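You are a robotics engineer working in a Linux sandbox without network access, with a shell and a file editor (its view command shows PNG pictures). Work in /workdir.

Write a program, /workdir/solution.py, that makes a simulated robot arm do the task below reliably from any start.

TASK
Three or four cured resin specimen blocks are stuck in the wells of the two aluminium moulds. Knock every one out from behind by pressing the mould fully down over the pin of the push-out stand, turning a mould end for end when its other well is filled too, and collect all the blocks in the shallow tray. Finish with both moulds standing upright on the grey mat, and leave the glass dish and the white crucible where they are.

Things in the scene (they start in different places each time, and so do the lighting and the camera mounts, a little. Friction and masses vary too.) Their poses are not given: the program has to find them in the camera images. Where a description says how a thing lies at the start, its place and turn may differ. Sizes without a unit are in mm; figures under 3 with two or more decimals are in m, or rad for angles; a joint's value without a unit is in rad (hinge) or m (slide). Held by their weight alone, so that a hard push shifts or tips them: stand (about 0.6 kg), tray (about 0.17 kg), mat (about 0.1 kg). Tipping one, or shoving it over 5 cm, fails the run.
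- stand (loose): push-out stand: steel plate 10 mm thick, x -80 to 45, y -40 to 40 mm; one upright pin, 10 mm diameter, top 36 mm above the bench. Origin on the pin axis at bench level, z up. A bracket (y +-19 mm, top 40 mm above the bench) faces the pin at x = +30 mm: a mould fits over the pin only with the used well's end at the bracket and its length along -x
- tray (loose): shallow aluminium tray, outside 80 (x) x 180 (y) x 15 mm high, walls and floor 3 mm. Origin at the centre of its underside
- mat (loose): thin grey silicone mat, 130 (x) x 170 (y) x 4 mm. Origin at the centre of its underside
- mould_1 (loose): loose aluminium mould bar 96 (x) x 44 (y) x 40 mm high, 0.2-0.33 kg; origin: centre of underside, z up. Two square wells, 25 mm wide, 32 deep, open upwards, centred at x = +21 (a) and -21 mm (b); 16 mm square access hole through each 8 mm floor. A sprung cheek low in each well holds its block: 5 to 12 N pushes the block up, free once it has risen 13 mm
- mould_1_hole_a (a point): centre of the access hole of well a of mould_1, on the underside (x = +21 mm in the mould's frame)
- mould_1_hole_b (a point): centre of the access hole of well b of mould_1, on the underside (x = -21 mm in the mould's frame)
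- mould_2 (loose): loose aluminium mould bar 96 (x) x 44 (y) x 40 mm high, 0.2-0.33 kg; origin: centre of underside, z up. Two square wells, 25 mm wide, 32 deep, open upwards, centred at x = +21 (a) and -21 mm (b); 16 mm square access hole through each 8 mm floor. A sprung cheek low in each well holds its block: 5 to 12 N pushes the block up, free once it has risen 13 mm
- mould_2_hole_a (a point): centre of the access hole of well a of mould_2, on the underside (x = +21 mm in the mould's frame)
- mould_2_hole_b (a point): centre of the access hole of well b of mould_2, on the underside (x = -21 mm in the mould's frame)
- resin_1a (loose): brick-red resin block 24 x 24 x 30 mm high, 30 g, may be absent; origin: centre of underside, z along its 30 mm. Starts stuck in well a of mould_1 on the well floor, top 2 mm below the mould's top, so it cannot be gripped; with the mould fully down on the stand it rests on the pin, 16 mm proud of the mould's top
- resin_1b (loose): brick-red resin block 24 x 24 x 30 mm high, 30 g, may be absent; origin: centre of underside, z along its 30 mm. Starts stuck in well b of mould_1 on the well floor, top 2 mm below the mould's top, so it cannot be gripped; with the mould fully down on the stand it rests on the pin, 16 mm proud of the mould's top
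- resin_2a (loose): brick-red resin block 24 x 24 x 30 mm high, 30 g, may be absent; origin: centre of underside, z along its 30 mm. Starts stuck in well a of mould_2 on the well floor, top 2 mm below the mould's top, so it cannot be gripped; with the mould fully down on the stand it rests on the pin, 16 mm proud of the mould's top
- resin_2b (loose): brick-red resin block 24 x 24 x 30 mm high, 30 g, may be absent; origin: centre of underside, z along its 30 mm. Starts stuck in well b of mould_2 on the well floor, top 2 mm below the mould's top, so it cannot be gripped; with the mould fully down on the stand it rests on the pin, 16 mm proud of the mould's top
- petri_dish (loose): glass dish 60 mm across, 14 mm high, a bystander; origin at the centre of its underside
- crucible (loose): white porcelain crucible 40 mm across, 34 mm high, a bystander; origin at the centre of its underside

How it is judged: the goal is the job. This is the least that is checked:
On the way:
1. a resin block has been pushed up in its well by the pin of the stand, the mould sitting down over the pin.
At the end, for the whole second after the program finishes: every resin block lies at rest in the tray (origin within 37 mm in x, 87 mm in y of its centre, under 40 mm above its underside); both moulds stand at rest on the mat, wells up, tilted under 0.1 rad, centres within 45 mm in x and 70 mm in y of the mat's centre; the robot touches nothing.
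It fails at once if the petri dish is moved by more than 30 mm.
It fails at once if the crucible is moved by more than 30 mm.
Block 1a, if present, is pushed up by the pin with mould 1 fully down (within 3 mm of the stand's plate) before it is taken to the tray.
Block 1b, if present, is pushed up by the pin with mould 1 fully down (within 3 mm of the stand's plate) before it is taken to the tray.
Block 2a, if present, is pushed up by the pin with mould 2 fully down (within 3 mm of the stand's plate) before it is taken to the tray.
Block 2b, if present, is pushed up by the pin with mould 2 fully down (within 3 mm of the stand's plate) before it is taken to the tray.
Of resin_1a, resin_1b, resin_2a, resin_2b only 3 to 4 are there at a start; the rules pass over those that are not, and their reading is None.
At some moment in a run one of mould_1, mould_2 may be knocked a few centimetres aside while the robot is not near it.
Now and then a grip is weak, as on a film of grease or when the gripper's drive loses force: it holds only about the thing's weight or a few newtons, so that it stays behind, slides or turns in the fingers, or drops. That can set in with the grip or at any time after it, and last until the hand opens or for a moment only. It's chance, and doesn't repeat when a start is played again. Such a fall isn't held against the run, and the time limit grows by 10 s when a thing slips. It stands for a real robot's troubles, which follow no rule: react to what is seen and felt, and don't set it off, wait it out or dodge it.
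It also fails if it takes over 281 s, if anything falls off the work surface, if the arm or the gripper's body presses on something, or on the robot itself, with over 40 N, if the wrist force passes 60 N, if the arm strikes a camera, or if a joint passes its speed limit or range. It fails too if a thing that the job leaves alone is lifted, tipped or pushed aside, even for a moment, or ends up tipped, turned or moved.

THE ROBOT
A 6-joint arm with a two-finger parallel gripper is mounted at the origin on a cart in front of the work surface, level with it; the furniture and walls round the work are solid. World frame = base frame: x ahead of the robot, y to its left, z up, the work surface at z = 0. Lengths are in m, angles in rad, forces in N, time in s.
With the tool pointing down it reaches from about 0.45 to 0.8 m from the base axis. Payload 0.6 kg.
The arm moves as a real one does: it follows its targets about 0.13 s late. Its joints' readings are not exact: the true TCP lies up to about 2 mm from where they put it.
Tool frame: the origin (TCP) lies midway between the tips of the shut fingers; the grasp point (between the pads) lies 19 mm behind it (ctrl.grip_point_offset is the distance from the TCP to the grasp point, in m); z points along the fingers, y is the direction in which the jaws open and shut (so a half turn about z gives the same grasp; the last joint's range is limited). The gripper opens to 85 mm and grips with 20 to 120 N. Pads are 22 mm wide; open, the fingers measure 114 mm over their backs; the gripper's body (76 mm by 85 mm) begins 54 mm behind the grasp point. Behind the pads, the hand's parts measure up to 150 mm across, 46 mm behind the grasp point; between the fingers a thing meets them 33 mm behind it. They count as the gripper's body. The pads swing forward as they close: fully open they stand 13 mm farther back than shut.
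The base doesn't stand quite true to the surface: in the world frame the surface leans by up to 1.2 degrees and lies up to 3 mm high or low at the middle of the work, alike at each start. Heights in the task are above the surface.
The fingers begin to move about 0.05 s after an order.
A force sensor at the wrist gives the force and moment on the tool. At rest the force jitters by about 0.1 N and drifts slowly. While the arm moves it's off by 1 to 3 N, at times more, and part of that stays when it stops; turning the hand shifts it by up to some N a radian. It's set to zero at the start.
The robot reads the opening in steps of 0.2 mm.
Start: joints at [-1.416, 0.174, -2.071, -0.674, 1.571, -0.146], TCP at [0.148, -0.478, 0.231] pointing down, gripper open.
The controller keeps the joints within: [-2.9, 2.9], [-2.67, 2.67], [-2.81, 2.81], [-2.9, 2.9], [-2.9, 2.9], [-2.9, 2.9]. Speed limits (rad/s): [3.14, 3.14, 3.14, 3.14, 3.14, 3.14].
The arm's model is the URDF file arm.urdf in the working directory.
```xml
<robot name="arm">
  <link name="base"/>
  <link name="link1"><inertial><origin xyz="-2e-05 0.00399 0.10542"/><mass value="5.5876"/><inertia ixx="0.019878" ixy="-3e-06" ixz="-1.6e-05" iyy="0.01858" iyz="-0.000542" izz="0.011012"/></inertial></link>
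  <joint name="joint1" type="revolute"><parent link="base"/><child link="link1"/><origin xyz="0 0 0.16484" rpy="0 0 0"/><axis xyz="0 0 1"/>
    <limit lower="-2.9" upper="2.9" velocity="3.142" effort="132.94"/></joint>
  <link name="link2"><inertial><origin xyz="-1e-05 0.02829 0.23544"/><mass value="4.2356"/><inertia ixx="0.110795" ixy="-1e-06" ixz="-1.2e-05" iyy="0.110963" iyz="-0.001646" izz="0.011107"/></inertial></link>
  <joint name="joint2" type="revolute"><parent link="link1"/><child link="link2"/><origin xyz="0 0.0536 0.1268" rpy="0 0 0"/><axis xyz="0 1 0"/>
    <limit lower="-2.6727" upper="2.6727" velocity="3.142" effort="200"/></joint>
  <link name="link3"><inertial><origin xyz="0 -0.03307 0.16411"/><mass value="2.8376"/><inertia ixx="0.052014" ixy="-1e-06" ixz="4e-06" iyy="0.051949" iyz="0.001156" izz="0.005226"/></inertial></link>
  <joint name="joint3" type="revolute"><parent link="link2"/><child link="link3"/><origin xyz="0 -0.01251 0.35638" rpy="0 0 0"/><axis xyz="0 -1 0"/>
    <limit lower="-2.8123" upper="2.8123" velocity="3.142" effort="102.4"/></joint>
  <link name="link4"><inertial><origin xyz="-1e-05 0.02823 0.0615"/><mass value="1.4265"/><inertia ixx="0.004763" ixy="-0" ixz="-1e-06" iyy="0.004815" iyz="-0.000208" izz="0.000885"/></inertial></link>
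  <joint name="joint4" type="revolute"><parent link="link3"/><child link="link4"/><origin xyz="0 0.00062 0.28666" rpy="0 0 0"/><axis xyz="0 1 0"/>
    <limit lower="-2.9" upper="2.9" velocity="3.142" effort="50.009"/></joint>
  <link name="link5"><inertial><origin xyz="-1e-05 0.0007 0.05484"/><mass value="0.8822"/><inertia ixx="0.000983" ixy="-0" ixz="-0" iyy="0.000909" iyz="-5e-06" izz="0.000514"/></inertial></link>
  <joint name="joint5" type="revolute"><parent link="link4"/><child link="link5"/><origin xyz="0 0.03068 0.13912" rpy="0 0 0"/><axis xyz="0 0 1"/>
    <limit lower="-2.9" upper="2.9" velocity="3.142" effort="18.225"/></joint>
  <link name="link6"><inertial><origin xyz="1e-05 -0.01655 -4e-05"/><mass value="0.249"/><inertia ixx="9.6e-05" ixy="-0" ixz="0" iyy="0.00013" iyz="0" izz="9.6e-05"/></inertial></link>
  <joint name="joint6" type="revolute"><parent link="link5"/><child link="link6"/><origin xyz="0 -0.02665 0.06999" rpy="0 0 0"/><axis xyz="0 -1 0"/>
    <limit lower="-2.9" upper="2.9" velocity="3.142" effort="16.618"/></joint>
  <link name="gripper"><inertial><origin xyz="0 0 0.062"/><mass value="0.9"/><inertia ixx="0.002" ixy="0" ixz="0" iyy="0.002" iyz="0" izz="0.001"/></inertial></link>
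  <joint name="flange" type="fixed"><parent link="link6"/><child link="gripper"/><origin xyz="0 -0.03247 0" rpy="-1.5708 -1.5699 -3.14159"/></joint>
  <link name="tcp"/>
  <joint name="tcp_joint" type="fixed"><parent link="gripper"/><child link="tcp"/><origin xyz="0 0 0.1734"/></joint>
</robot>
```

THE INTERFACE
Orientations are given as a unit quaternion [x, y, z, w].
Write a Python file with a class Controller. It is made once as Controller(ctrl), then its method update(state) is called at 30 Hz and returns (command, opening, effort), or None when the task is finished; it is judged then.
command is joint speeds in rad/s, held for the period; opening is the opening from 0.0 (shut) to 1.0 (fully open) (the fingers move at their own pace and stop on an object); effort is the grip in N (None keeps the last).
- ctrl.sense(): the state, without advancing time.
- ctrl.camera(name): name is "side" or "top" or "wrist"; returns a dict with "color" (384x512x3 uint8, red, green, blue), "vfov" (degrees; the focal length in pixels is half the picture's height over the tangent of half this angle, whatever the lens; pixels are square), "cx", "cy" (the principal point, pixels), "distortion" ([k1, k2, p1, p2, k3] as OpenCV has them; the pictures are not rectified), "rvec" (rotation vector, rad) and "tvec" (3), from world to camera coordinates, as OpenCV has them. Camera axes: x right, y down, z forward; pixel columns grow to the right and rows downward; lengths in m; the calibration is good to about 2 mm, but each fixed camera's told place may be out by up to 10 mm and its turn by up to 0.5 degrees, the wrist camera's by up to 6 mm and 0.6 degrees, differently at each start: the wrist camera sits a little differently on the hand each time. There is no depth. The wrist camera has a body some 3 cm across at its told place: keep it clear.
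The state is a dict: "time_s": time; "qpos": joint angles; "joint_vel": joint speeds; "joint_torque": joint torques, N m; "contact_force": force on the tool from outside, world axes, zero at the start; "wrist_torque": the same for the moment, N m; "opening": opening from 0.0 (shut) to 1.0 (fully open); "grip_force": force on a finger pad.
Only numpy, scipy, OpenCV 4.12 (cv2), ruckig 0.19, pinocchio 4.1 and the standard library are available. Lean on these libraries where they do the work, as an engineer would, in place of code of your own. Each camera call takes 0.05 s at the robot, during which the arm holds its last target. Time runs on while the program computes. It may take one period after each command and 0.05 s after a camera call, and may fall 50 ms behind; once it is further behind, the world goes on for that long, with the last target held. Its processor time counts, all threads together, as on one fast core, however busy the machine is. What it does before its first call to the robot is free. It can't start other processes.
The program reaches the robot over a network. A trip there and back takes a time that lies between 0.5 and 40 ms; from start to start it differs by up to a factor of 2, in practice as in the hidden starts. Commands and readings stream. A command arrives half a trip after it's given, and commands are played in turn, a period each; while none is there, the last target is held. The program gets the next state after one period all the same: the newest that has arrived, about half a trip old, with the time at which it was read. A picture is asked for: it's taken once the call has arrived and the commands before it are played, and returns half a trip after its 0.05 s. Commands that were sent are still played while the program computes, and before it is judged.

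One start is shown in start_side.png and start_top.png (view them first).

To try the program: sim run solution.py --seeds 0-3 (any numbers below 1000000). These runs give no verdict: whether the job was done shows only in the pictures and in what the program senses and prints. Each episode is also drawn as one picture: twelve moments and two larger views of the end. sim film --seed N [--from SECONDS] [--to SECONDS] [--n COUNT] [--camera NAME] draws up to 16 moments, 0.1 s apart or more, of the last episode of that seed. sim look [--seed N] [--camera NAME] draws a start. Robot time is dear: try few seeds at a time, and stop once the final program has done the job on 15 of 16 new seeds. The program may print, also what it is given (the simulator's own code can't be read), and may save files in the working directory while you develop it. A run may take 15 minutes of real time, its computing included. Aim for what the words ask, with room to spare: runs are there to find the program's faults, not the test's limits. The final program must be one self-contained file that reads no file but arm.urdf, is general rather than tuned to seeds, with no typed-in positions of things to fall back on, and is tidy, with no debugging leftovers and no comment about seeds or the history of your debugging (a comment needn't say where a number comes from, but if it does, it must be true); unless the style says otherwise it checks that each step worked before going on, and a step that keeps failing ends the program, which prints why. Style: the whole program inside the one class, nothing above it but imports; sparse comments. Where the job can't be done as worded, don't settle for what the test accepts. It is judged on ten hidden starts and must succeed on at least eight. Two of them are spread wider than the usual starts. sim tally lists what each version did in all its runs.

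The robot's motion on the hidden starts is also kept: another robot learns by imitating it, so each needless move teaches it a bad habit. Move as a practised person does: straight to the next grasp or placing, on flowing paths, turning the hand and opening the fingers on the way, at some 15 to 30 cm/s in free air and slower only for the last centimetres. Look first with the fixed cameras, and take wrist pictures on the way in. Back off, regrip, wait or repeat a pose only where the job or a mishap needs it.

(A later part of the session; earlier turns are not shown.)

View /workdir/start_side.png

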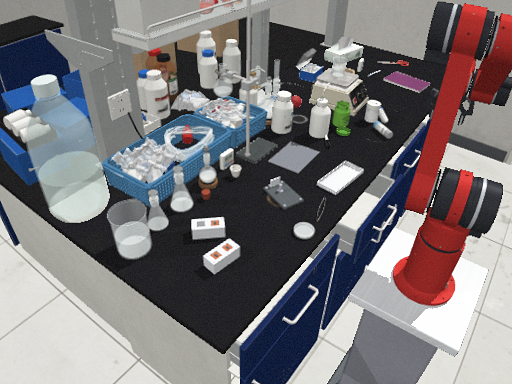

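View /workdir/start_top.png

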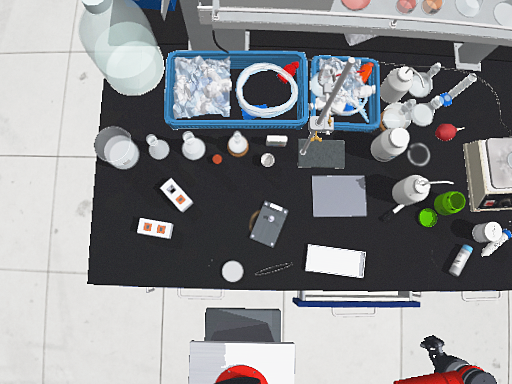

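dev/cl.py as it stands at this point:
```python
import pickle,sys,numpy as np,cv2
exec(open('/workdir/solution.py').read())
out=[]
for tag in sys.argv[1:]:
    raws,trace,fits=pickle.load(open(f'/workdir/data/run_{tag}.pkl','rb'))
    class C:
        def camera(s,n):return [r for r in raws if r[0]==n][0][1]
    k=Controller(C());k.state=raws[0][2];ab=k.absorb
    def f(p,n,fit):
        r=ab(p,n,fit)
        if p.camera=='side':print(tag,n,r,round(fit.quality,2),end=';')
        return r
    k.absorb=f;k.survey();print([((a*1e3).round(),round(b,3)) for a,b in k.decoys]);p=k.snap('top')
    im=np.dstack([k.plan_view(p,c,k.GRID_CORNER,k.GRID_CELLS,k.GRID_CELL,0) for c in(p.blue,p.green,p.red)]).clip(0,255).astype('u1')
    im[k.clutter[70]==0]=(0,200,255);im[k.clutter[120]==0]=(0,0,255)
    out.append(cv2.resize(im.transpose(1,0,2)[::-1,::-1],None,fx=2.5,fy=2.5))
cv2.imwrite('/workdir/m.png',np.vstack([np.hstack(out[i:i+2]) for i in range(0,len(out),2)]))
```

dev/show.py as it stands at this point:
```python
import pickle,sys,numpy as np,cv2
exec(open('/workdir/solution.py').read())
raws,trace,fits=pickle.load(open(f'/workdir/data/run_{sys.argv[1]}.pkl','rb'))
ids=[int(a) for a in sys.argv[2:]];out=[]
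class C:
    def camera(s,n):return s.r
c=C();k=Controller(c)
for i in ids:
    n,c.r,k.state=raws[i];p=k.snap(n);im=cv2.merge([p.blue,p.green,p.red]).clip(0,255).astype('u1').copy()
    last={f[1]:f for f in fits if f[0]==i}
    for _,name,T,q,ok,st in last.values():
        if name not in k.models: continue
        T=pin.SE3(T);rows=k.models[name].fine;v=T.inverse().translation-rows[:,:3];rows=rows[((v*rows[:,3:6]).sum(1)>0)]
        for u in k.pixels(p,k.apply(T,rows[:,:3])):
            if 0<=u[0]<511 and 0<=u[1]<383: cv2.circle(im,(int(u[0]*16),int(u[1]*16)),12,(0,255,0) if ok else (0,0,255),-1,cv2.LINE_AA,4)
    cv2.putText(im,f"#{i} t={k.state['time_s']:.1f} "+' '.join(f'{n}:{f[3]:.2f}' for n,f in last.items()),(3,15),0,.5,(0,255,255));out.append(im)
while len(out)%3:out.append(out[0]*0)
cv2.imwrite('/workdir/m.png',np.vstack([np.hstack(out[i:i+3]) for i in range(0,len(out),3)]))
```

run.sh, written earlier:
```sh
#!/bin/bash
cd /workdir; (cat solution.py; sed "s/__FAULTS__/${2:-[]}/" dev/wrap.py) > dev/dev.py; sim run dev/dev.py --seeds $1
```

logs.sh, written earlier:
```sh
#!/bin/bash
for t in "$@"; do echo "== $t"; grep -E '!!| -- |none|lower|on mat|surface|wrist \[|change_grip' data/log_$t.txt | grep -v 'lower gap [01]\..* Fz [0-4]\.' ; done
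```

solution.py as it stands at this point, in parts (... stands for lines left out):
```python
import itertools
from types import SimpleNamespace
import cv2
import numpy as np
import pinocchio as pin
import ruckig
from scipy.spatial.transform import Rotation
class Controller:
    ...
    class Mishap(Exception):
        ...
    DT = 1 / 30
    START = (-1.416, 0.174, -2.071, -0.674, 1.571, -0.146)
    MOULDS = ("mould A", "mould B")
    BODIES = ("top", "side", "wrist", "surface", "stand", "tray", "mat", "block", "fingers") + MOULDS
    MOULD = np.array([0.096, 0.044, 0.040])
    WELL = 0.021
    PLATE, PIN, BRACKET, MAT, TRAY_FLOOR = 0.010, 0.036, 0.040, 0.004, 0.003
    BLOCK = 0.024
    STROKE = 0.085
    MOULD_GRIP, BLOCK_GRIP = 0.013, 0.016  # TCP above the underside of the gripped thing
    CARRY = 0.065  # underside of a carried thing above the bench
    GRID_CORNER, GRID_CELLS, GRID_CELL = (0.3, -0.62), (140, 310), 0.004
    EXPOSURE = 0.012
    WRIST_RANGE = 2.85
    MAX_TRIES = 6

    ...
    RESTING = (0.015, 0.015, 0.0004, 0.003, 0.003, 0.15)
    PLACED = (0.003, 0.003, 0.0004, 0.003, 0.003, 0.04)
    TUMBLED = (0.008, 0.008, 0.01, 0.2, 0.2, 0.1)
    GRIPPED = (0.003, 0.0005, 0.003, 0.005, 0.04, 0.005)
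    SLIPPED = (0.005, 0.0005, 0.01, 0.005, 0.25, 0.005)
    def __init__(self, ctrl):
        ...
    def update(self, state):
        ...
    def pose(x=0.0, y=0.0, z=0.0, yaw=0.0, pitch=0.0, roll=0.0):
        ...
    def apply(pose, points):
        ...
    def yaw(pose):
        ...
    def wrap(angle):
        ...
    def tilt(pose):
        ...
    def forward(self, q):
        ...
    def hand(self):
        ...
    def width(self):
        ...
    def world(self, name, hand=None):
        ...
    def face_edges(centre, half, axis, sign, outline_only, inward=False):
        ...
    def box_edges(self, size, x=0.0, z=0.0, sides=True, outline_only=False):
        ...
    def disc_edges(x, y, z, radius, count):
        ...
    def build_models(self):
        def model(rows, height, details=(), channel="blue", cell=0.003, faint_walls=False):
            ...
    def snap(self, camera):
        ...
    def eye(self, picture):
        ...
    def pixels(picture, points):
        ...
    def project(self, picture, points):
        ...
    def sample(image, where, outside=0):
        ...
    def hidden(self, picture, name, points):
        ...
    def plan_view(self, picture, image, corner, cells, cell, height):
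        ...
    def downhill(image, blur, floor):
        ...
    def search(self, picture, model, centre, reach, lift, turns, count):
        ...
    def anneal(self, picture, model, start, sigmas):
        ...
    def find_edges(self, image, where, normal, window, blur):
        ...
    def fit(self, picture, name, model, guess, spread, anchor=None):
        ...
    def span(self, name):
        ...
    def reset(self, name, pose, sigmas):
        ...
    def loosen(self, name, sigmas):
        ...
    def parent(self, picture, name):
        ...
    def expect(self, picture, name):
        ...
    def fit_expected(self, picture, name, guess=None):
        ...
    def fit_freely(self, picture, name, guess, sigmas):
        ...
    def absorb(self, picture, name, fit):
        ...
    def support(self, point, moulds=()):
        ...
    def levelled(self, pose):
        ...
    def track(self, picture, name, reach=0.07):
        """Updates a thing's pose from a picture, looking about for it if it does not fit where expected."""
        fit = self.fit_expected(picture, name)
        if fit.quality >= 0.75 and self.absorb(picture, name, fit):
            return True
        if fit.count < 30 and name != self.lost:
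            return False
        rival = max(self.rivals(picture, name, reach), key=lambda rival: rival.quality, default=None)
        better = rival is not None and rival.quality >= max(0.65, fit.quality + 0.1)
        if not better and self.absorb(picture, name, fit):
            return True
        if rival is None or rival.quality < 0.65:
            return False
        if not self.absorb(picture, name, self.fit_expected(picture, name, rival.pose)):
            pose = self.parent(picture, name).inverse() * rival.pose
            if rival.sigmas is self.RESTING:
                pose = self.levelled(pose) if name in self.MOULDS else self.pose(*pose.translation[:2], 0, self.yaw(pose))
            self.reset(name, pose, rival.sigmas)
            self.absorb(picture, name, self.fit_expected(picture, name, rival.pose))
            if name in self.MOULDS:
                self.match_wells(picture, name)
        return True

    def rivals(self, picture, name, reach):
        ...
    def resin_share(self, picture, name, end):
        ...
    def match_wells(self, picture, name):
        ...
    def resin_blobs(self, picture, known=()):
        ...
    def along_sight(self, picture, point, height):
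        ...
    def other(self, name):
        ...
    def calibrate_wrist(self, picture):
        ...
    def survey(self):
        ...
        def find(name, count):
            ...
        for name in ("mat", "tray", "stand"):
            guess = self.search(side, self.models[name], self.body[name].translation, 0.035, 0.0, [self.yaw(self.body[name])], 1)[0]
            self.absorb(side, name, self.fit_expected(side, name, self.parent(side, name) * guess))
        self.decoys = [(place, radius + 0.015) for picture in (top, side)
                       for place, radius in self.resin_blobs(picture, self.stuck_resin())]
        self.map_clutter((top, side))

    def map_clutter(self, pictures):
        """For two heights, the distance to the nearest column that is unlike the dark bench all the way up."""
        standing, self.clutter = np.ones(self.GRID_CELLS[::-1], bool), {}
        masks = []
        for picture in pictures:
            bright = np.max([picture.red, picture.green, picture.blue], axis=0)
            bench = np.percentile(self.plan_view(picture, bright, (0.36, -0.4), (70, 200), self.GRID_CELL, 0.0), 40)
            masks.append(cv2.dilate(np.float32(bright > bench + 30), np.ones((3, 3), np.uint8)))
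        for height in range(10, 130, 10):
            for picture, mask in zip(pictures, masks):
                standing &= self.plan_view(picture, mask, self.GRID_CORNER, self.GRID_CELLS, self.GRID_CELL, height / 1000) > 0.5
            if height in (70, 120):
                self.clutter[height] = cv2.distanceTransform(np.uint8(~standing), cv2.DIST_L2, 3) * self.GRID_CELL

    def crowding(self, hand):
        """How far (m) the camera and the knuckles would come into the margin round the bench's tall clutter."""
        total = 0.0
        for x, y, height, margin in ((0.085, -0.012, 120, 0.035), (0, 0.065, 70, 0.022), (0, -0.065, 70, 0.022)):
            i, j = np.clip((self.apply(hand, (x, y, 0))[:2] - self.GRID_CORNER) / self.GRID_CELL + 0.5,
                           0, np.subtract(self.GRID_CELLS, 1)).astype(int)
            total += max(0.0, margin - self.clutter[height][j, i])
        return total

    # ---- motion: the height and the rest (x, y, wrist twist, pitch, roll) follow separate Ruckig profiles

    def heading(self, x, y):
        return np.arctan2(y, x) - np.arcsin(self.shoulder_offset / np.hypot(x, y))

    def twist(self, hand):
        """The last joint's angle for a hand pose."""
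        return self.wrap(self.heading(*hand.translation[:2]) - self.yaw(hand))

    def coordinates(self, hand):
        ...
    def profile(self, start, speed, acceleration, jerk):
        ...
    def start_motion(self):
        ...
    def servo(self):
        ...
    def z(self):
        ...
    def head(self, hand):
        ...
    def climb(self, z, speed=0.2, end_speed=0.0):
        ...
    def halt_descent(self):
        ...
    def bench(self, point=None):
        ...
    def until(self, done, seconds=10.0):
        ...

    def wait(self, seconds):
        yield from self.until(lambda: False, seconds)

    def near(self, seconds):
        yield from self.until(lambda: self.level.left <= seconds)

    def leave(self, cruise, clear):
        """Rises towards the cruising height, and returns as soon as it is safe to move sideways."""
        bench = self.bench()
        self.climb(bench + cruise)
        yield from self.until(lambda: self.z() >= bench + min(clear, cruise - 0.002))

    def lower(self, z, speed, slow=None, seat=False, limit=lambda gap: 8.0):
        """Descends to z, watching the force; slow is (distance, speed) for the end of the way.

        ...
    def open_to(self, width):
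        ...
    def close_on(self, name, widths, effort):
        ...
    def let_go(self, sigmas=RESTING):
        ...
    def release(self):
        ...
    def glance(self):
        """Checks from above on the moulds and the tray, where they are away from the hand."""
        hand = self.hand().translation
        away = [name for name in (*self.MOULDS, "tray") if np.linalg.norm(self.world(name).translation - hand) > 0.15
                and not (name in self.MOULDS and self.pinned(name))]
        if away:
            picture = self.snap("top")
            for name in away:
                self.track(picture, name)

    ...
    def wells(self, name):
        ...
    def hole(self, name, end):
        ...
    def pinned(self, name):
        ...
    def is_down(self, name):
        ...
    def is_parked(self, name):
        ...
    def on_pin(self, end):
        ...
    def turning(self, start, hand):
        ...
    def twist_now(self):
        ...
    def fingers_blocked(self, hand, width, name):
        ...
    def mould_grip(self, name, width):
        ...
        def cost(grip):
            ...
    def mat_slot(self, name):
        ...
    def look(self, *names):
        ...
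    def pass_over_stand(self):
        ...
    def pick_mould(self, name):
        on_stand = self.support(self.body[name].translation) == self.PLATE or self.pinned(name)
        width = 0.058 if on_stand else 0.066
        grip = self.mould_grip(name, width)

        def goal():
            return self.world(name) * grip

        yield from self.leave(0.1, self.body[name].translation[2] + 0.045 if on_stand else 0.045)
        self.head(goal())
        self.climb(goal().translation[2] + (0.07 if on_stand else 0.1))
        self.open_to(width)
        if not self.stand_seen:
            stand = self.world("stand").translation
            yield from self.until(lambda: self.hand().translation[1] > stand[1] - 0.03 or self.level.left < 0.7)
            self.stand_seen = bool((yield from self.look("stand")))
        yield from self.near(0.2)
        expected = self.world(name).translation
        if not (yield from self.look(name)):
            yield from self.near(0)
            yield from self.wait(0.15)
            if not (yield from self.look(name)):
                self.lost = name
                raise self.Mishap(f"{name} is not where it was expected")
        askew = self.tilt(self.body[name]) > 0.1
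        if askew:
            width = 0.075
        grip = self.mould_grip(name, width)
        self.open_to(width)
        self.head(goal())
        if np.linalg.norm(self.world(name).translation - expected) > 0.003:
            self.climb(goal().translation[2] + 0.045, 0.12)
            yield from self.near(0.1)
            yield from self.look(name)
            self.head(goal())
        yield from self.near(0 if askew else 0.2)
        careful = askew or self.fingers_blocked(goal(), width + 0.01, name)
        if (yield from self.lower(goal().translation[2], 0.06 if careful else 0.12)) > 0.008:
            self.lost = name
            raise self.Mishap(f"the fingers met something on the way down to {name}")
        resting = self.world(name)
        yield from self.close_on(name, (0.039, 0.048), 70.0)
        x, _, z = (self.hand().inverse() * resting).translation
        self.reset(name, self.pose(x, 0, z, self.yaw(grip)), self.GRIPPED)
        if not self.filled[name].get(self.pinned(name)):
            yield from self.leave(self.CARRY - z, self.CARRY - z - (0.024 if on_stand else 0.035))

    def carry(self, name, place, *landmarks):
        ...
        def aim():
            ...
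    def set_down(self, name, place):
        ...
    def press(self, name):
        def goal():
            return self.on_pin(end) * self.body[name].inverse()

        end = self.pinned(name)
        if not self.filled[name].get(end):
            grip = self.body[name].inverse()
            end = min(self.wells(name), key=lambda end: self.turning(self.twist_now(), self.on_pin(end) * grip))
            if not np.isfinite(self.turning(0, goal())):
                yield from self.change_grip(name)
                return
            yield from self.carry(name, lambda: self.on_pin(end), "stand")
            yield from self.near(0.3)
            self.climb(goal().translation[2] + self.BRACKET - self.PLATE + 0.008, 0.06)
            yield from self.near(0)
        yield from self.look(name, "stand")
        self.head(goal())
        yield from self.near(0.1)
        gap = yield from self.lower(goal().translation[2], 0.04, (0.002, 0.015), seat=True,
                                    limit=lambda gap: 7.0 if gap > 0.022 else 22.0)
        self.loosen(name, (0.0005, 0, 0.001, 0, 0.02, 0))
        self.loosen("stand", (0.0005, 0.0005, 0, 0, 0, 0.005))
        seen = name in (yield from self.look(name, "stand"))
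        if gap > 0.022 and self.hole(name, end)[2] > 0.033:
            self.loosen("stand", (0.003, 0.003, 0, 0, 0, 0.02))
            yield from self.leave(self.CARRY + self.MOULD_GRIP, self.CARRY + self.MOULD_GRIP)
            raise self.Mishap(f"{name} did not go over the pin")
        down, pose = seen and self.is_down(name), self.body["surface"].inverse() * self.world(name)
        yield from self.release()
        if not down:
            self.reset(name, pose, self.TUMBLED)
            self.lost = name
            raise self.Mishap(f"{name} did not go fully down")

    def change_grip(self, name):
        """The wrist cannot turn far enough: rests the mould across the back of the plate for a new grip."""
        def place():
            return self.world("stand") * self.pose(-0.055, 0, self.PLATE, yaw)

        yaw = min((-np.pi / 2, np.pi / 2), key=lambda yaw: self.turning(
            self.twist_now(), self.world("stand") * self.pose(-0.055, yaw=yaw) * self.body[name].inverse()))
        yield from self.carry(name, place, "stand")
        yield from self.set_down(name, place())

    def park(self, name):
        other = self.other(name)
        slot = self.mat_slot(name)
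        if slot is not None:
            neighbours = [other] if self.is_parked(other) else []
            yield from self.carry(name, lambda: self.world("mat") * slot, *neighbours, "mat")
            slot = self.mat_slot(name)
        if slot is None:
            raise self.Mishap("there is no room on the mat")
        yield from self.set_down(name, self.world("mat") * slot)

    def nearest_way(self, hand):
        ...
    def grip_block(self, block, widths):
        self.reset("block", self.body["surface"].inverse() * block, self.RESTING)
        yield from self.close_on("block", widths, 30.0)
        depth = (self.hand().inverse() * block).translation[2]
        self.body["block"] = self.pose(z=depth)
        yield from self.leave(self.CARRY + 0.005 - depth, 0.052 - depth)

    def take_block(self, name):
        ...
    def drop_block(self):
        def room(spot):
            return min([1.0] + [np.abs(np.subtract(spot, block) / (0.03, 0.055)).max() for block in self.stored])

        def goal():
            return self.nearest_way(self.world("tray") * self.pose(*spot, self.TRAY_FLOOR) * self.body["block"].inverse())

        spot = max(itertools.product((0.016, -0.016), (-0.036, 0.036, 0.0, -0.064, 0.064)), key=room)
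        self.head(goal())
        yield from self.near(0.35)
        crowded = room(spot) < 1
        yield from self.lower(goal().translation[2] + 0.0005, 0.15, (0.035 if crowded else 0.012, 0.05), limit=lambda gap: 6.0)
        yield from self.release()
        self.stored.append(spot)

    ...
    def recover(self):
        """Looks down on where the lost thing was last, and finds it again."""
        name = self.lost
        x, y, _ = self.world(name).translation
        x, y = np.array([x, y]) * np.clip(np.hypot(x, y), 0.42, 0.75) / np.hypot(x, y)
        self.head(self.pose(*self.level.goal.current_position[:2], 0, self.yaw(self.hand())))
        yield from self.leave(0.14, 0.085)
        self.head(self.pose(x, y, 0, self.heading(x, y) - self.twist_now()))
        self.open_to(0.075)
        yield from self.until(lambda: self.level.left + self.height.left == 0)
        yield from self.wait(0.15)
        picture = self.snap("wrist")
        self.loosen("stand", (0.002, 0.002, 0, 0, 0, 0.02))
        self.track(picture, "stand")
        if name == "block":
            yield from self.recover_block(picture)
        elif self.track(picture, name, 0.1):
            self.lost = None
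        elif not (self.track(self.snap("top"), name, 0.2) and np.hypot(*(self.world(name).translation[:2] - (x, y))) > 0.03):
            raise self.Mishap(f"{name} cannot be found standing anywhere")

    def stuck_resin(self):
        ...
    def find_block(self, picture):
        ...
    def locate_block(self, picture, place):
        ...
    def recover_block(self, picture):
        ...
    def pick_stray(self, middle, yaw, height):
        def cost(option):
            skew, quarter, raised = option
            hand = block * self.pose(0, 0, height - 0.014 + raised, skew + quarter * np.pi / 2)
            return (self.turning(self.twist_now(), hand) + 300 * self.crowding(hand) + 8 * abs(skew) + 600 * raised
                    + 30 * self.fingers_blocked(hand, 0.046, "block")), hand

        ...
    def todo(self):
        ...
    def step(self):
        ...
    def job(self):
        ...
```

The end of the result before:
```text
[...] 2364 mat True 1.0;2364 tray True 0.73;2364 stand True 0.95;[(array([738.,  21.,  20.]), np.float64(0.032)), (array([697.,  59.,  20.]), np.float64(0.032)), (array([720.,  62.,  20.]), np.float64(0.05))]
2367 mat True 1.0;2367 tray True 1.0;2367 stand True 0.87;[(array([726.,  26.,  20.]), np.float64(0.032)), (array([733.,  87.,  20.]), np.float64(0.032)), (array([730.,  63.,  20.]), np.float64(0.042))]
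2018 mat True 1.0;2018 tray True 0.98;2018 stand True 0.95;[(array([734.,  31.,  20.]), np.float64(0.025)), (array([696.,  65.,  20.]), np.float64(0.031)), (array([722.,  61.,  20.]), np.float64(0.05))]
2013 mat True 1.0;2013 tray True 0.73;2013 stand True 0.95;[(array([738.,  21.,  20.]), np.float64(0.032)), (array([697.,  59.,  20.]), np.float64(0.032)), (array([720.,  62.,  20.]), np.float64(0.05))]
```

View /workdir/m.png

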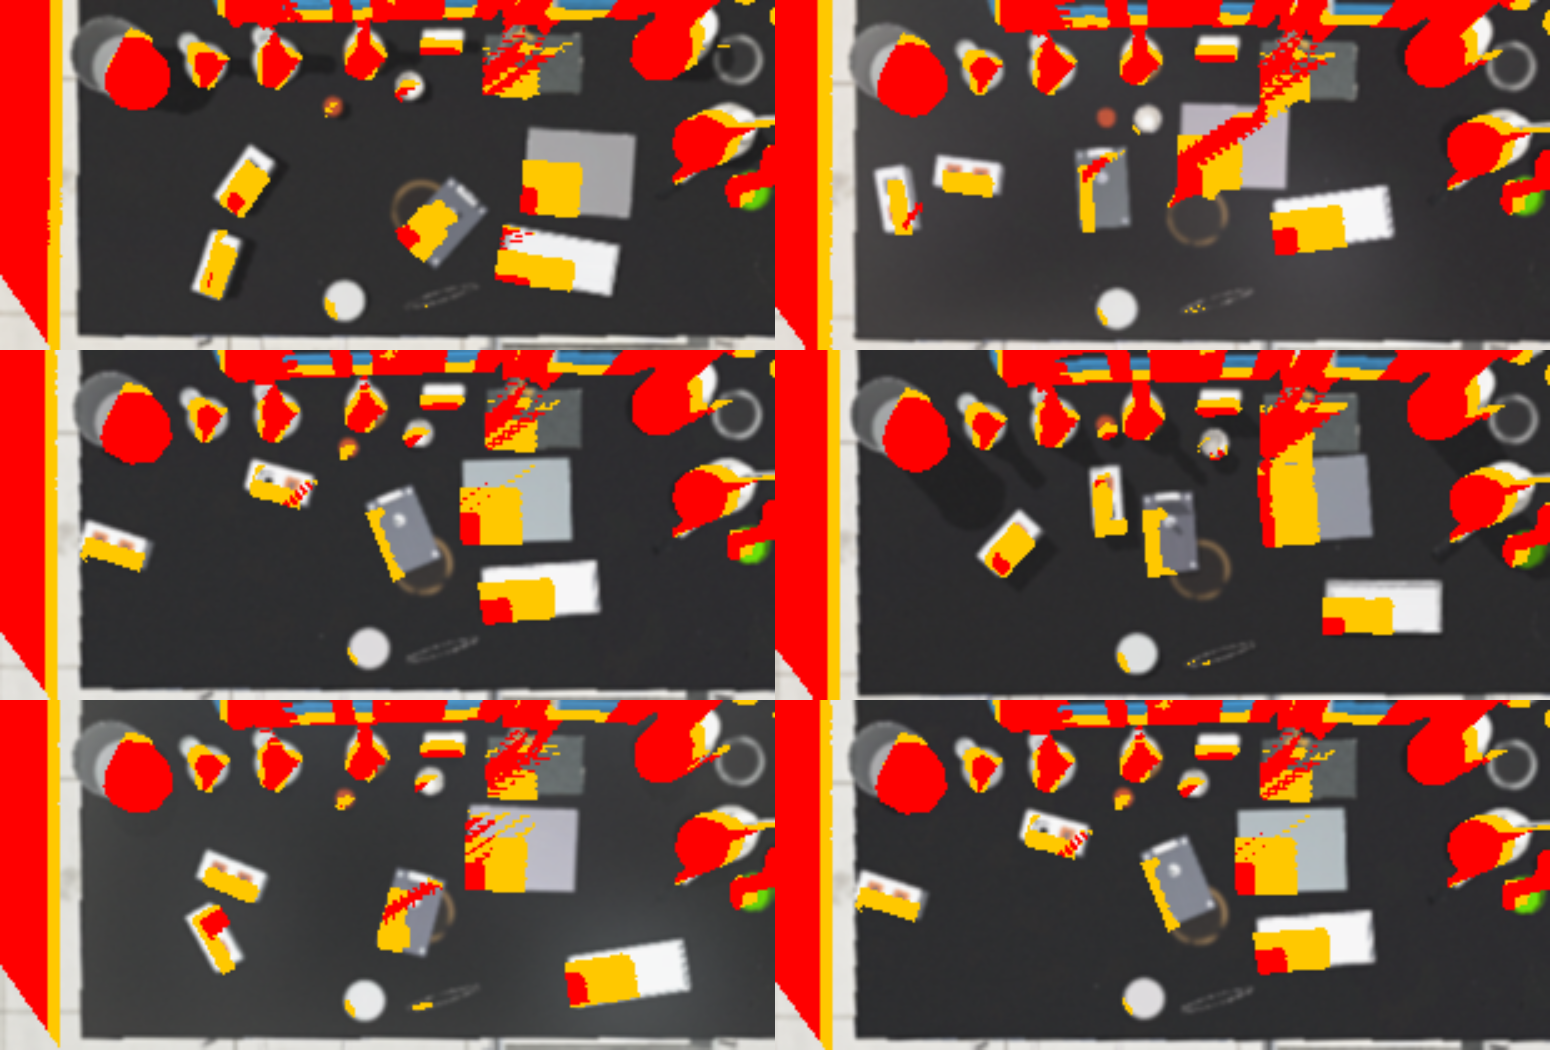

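```bash
cd /workdir; python - <<'E'
exec(open('/workdir/dev/ed.py').read())
between('    def map_clutter(','    def crowding(','''    def map_clutter(self, pictures):
        """For two heights, the distance to the nearest column that is unlike the dark bench all the way up."""
        def plan(picture, image, height):
            return self.plan_view(picture, image, self.GRID_CORNER, self.GRID_CELLS, self.GRID_CELL, height)

        def cover(points, value):
            cells = np.int32((points[:, :2] - self.GRID_CORNER) / self.GRID_CELL + 0.5)
            cv2.fillConvexPoly(standing, cv2.convexHull(cells), value)

        masks = []
        for picture in pictures:
            bright = np.max([picture.red, picture.green, picture.blue], axis=0)
            masks.append(np.float32(bright > np.percentile(plan(picture, bright, 0.0), 25) + 30))
        standing, self.clutter = np.zeros(self.GRID_CELLS[::-1], np.uint8), {}
        bench = cv2.erode(np.uint8(plan(pictures[0], masks[0], 0.0) < 0.5), np.ones((5, 5), np.uint8))
        cover(np.argwhere(bench)[:, ::-1] * self.GRID_CELL + self.GRID_CORNER, 1)
        for name in ("stand", "tray", "mat", *self.MOULDS):
            outline = self.models[name].coarse[:, :3]
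            cover(self.apply(self.body[name], outline + 0.012 * np.sign(outline)), 0)
        for height in range(10, 140, 10):
            for picture, mask in zip(pictures, masks):
                standing &= plan(picture, cv2.dilate(mask, np.ones((3, 3), np.uint8)), height / 1000) > 0.5
            if height in (70, 130):
                _, labels, stats, _ = cv2.connectedComponentsWithStats(standing)
                free = (standing == 0) | (stats[labels, cv2.CC_STAT_AREA] < 22)
                self.clutter[height] = cv2.distanceTransform(np.uint8(free), cv2.DIST_L2, 3) * self.GRID_CELL

''')
rep("(0.085, -0.012, 120, 0.035)","(0.085, -0.012, 130, 0.035)")
rep("MOULD_GRIP, BLOCK_GRIP = 0.013, 0.016","MOULD_GRIP, BLOCK_GRIP = 0.014, 0.020")
rep('''    def leave(self, cruise, clear):
        """Rises towards the cruising height, and returns as soon as it is safe to move sideways."""
        bench = self.bench()
''','''    def leave(self, cruise, clear, gently=0.0):
        """Rises towards the cruising height, and returns as soon as it is safe to move sideways."""
        bench, start = self.bench(), self.z()
        self.climb(bench + cruise, 0.07)
        yield from self.until(lambda: self.z() >= min(start + gently, bench + cruise - 0.002))
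''')
rep("self.CARRY - z - (0.024 if on_stand else 0.035))","self.CARRY - z - (0.022 if on_stand else 0.035), 0.012 * on_stand)")
rep("0.052 - depth)","0.053 - depth, 0.011)")
rep('''        if fit.quality >= 0.75 and self.absorb(picture, name, fit):
            return True
''','''        if fit.quality >= 0.75:
            if self.absorb(picture, name, fit):
                return True
            self.loosen(name, self.GRIPPED if name == self.held else self.PLACED)
            if self.absorb(picture, name, self.fit_expected(picture, name, fit.pose)):
                return True
''')
rep('''        on_stand = self.support(self.body[name].translation) == self.PLATE or self.pinned(name)
''','''        on_stand = bool(self.support(self.body[name].translation) == self.PLATE or self.pinned(name))
''')
rep('''        resting = self.world(name)
''','''        resting = self.world(name)
        if on_stand:
            self.loosen("stand", self.NUDGED)
''')
rep('''self.loosen("stand", (0.0005, 0.0005, 0, 0, 0, 0.005))''','''self.loosen("stand", self.NUDGED)''')
rep('''self.loosen("stand", (0.002, 0.002, 0, 0, 0, 0.02))''','''self.loosen("stand", self.NUDGED)''')
rep('''            self.loosen("stand", (0.003, 0.003, 0, 0, 0, 0.02))
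''','''            self.loosen("stand", self.PLACED)
''')
rep("    TUMBLED =","    NUDGED = (0.001, 0.001, 0, 0, 0, 0.01)\n    TUMBLED =")
rep('''for name in (*self.MOULDS, "tray") if''','''for name in (*self.MOULDS, "tray", "mat") if''')
rep("Checks from above on the moulds and the tray, where they are away from the hand.","Checks from above on the things that are away from the hand.")
rep('''*neighbours, "mat")''','''*neighbours)''')
rep("self.pose(-0.055, 0, self.PLATE, yaw)","self.pose(-0.057, 0, self.PLATE, yaw)")
rep("self.pose(-0.055, yaw=yaw)","self.pose(-0.057, yaw=yaw)")
rep("goal().translation[2] + 0.0005, 0.15","goal().translation[2] + 0.001, 0.15")
rep("height - 0.014 + raised","height - 0.012 + raised")
save()
E
sed -i 's/\[120\]/[130]/' dev/cl.py; python dev/cl.py 1903 2363 2364 2367 2018 2013 >/dev/null
dev/run.sh 14-15 "[('drop_block','left<0.75 and t>0.2',0.3),('press','t>0.5',0.3),('drop_block','t>0.25',0.3),('park','t>0.6',0.3),('drop_block','left<0.3 and t>0.2',0.3)]" | tee out.txt; dev/logs.sh $(grep -o 'tag [0-9]*' out.txt | cut -c5-)
```

View /workdir/m.png

```text
seed 14: ran (43.49 s, 0.72 s of it while the program computed)
  peaks (forces smoothed over 0.04 s; joint_speed as a share of its limit): {'wrist_N': 18.12, 'joint_speed': 0.64}
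  printed:
    10.2 s: mould A did not go fully down
    11.2 s: mould A cannot be found standing anywhere
    14.3 s: the fingers missed block
    23.5 s: the fingers missed block
    28.7 s: mould A came to rest too high
    39.6 s: the fingers missed block
    40.5 s: the block cannot be found
    41.1 s: the block cannot be found
    41.5 s: the block cannot be found
    Stopped: the block cannot be found
    tag 2571 collected 2 slow [(0.0, 211), (8.3, 59), (11.2, 288), (11.8, 265), (20.0, 51), (40.5, 48), (41.1, 45), (41.5, 47)]
     10.18       !!reset mould A [ 398. -375.    6.] [ 0. -0. 95.]
     10.18 !!MISHAP mould A did not go fully down
     11.21 !!MISHAP mould A cannot be found standing anywhere
     14.28 !!MISHAP the fingers missed block
     23.53 !!MISHAP the fingers missed block
     28.72 !!MISHAP mould A came to rest too high
     39.61 !!MISHAP the fingers missed block
     40.48 !!MISHAP the block cannot be found
     41.12 !!MISHAP the block cannot be found
     41.55 !!MISHAP the block cannot be found
     41.93 !!MISHAP the block cannot be found
seed 15: ran (68.39 s, 1.23 s of it while the program computed)
  peaks (forces smoothed over 0.04 s; joint_speed as a share of its limit): {'wrist_N': 8.49, 'joint_speed': 0.65}
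  printed:
    11.4 s: block slipped out of the fingers
    12.3 s: the block has rolled away
    29.6 s: mould A slipped out of the fingers
    39.0 s: block slipped out of the fingers
    59.9 s: mould A slipped out of the fingers
    63.9 s: mould A slipped out of the fingers
    64.9 s: mould A cannot be found standing anywhere
    65.5 s: mould A cannot be found standing anywhere
    66.0 s: mould A cannot be found standing anywhere
    Stopped: mould A cannot be found standing anywhere
    tag 2572 collected 3 slow [(0.0, 211), (13.3, 72), (40.4, 67), (64.9, 291), (65.5, 289), (66.0, 278), (66.6, 292)]
     10.91 !!INJECT drop_block left<0.75 and t>0.2
     11.41 !!MISHAP block slipped out of the fingers
     12.31 !!MISHAP the block has rolled away
     29.18 !!INJECT press t>0.5
     29.65       !!reset mould A [437. 258.   0.] [  0.   0. -12.]
     29.65 !!MISHAP mould A slipped out of the fingers
     31.05       !!reset mould A [416. 329.   0.] [ 0.  0. -6.]
     37.00       !!reset mould B [ 646. -270.    4.] [ 0. -0.  5.]
     38.55 !!INJECT drop_block t>0.25
     39.02 !!MISHAP block slipped out of the fingers
     59.94       !!reset mould A [477. -37.  10.] [  0.  -0. 143.]
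     59.94 !!MISHAP mould A slipped out of the fingers
     63.42 !!INJECT park t>0.6
     63.88       !!reset mould A [ 565. -119.    0.] [ 0. -0. 56.]
     63.88 !!MISHAP mould A slipped out of the fingers
     64.88 !!MISHAP mould A cannot be found standing anywhere
     65.48 !!MISHAP mould A cannot be found standing anywhere
     66.05 !!MISHAP mould A cannot be found standing anywhere
     66.61 !!MISHAP mould A cannot be found standing anywhere
seed 14 drawn, picture: /workdir/pics/film_16_14.png
seed 15 drawn, picture: /workdir/pics/film_16_15.png
2 run
== 2571
  1.58       #3 wrist stand -- q=0.35 n=92  
  7.72       #6 wrist stand none q=0.00 n=0
  8.41       #7 wrist stand -- q=0.00 n=46  
  9.94    lower gap -2.4 Fz -2.6 Fxy 1.3 xyerr [-0.  -0.4]
  9.94       #8 wrist mould A none q=0.50 n=28
 10.03       #8 wrist stand -- q=0.00 n=48  
 10.18       !!reset mould A [ 398. -375.    6.] [ 0. -0. 95.]
 10.18 !!MISHAP mould A did not go fully down
 11.21       #10 wrist stand -- q=0.08 n=79  
 11.21       #10 wrist mould A -- q=0.53 n=67  
 11.21       #11 top mould A -- q=0.38 n=27  
 11.21 !!MISHAP mould A cannot be found standing anywhere
 11.78       #12 wrist stand -- q=0.13 n=77  
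 14.28 !!MISHAP the fingers missed block
 15.21       #13 wrist stand -- q=0.15 n=80  
 15.21       #14 wrist stand -- q=0.15 n=80  
 20.05       #16 wrist stand -- q=0.29 n=46  
 20.70       #17 wrist stand -- q=0.29 n=50  
 22.23    lower gap -2.3 Fz -2.9 Fxy 1.9 xyerr [-0.2 -0.3]
 22.32       #18 wrist stand -- q=0.19 n=54  
 23.53 !!MISHAP the fingers missed block
 24.40       #20 wrist stand -- q=0.39 n=71  
 24.40       #21 wrist stand -- q=0.33 n=72  
 28.60    lower gap 6.4 Fz 13.1 Fxy 5.8 xyerr [ 1.2 -1.1]
 28.63       #24 top tray -- q=0.22 n=68  
 28.72 !!MISHAP mould A came to rest too high
 29.75       #25 wrist stand none q=0.00 n=0
 29.75       #26 wrist stand none q=0.00 n=0
 35.92       #28 wrist stand -- q=0.00 n=58  
 38.34    lower gap -2.4 Fz -2.5 Fxy 2.5 xyerr [-0.  -0.3]
 38.42       #30 wrist stand -- q=0.53 n=54  
 39.61 !!MISHAP the fingers missed block
 40.48       #32 wrist stand -- q=0.44 n=71  
 40.48 !!MISHAP the block cannot be found
 41.12       #35 wrist stand -- q=0.55 n=73  
 41.12 !!MISHAP the block cannot be found
 41.55       #38 wrist stand -- q=0.57 n=70  
 41.55 !!MISHAP the block cannot be found
 41.93       #41 wrist stand -- q=0.57 n=70  
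 41.93 !!MISHAP the block cannot be found
 41.93 wrist [-2.6 -3.6  3.6] [ 0.1  -0.02  0.27]
 41.93 surface [0.  0.  1.1] [ 0.96  0.17 -0.  ]
 41.93 mould A on mat [-4. 41.  4.]
 41.93 mould B on mat [225. 171.   9.]
== 2572
  0.00       #1 side tray -- q=0.56 n=68  
  6.59       #6 wrist stand -- q=0.52 n=40  
  8.68    lower gap 1.3 Fz 6.2 Fxy 3.0 xyerr [ 0.2 -0.2]
 10.91 !!INJECT drop_block left<0.75 and t>0.2
 11.41 !!MISHAP block slipped out of the fingers
 12.31       #10 wrist stand none q=0.00 n=0
 12.31       #10 wrist mould B none q=0.00 n=0
 12.31 !!MISHAP the block has rolled away
 13.32       #11 wrist stand none q=0.00 n=4
 13.32       #11 wrist mould B none q=0.00 n=0
 23.62    lower gap 0.4 Fz 5.7 Fxy 2.9 xyerr [ 1.8 -1.1]
 29.18 !!INJECT press t>0.5
 29.65       !!reset mould A [437. 258.   0.] [  0.   0. -12.]
 29.65 !!MISHAP mould A slipped out of the fingers
 31.05       #18 wrist stand none q=0.00 n=0
 31.05       #18 wrist mould A -- q=1.00 n=94  
 31.05       !!reset mould A [416. 329.   0.] [ 0.  0. -6.]
 36.85    lower gap 0.9 Fz 8.1 Fxy 6.6 xyerr [ 0.8 -0.4]
 37.00       #23 top mould B -- q=0.93 n=74  
 37.00       !!reset mould B [ 646. -270.    4.] [ 0. -0.  5.]
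 38.55 !!INJECT drop_block t>0.25
 39.02 !!MISHAP block slipped out of the fingers
 52.64    lower gap -0.0 Fz 7.2 Fxy 2.7 xyerr [ 0.7 -0.7]
 59.94       !!reset mould A [477. -37.  10.] [  0.  -0. 143.]
 59.94 !!MISHAP mould A slipped out of the fingers
 63.42 !!INJECT park t>0.6
 63.88       !!reset mould A [ 565. -119.    0.] [ 0. -0. 56.]
 63.88 !!MISHAP mould A slipped out of the fingers
 64.88       #35 wrist mould A -- q=0.09 n=96  
 64.88       #36 top mould A -- q=0.00 n=15  
 64.88 !!MISHAP mould A cannot be found standing anywhere
 65.48       #37 wrist mould A -- q=0.09 n=95  
 65.48       #38 top mould A -- q=0.00 n=14  
 65.48 !!MISHAP mould A cannot be found standing anywhere
 66.05       #39 wrist mould A -- q=0.05 n=96  
 66.05       #40 top mould A -- q=0.00 n=15  
 66.05 !!MISHAP mould A cannot be found standing anywhere
 66.61       #41 wrist mould A -- q=0.11 n=96  
 66.61       #42 top mould A -- q=0.00 n=15  
 66.61 !!MISHAP mould A cannot be found standing anywhere
 66.61 wrist [4.2 0.1 7.5] [0.62 0.07 0.7 ]
 66.61 surface [ 0.1 -0.1  4.6] [0.61 0.48 0.  ]
 66.61 mould A on mat [-54.  92.   0.]
 66.61 mould B on mat [ 17. -65.   4.]
```

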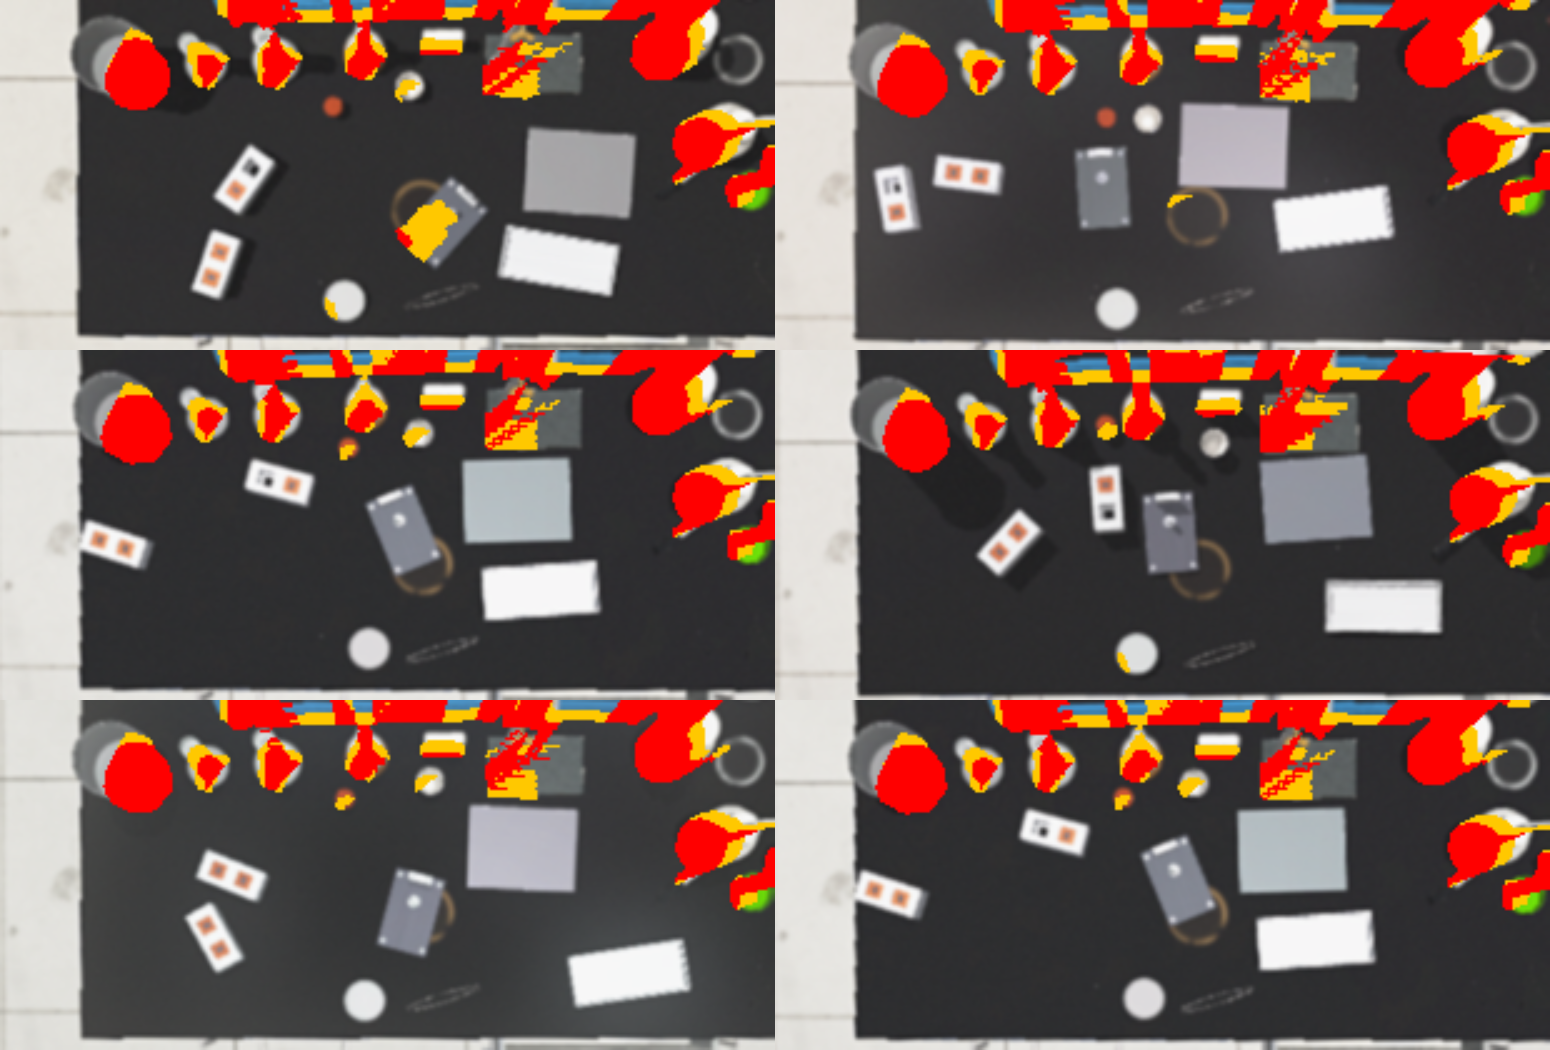

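```bash
cd /workdir; awk '$1>8 && $1<18 || $1>38 && $1<46' data/log_2572.txt; python dev/show.py 2572 6 10 11 18 25 26 35 36 43
```

View /workdir/m.png

```text
  8.68    lower gap 1.3 Fz 6.2 Fxy 3.0 xyerr [ 0.2 -0.2]
  8.68       #8 wrist mould B OK q=0.83 n=28 d=[ 0.1 -0.   0. ] dyaw=-0.0 held [  0.4  -0.1 -14.6][ 0.1 -0.2 -0.1]
  8.76       #8 wrist stand OK q=0.93 n=44 d=[0.7 0.4 0.3] dyaw=0.1 
  8.82       #9 top mould A OK q=1.00 n=74 d=[-0.  0. -0.] dyaw=0.0 
  8.82       #9 top tray OK q=1.00 n=68 d=[-0.  -0.3 -0.2] dyaw=-0.0 
  8.82       #9 top mat OK q=1.00 n=56 d=[ 0.1 -0.2 -0. ] dyaw=0.0 
  8.91 >> take_block mould B
  9.78    width 23.0 32.51869261264801
 10.11 >> drop_block
 10.91 !!INJECT drop_block left<0.75 and t>0.2
 11.41 !!MISHAP block slipped out of the fingers
 11.41 >> recover
 12.31       #10 wrist stand none q=0.00 n=0
 12.31       #10 wrist mould B none q=0.00 n=0
 12.31 !!MISHAP the block has rolled away
 12.31 >> recover
 13.32       #11 wrist stand none q=0.00 n=4
 13.32       #11 wrist mould B none q=0.00 n=0
 13.32 >> pick_stray
 15.14    lower gap 1.3 Fz 1.2 Fxy 1.4 xyerr [-0.3 -0. ]
 15.47    width 23.0 32.87080228328705
 16.04 >> drop_block
 17.61    lower gap 1.0 Fz 3.4 Fxy 2.2 xyerr [-0.4  0.3]
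 17.64       #12 top mould A OK q=1.00 n=74 d=[ 0.   0.1 -0. ] dyaw=-0.0 
 17.64       #12 top mat OK q=1.00 n=56 d=[ 0.  -0.1 -0. ] dyaw=0.0 
 17.73 >> pick_mould mould B
 38.28 >> drop_block
 38.55 !!INJECT drop_block t>0.25
 39.02 !!MISHAP block slipped out of the fingers
 39.02 >> recover
 40.42       #24 wrist stand OK q=0.88 n=44 d=[-0.9  0.6 -0.2] dyaw=-0.2 
 40.42       #24 wrist mould A OK q=0.94 n=60 d=[-1.5  0.2  0.1] dyaw=0.1 
 40.42 >> pick_stray
 42.17    lower gap 1.3 Fz 1.4 Fxy 2.3 xyerr [-0.4 -0.1]
 42.51    width 23.0 32.38108813762665
 43.08 >> drop_block
 45.21    lower gap 0.9 Fz 2.2 Fxy 2.4 xyerr [-0.9 -0.1]
 45.24       #25 top mould B OK q=0.91 n=74 d=[ 0. -0. -0.] dyaw=-0.0 
 45.24       #25 top mat OK q=1.00 n=42 d=[ 0. -0. -0.] dyaw=0.0 
 45.33 >> pick_mould mould A
```

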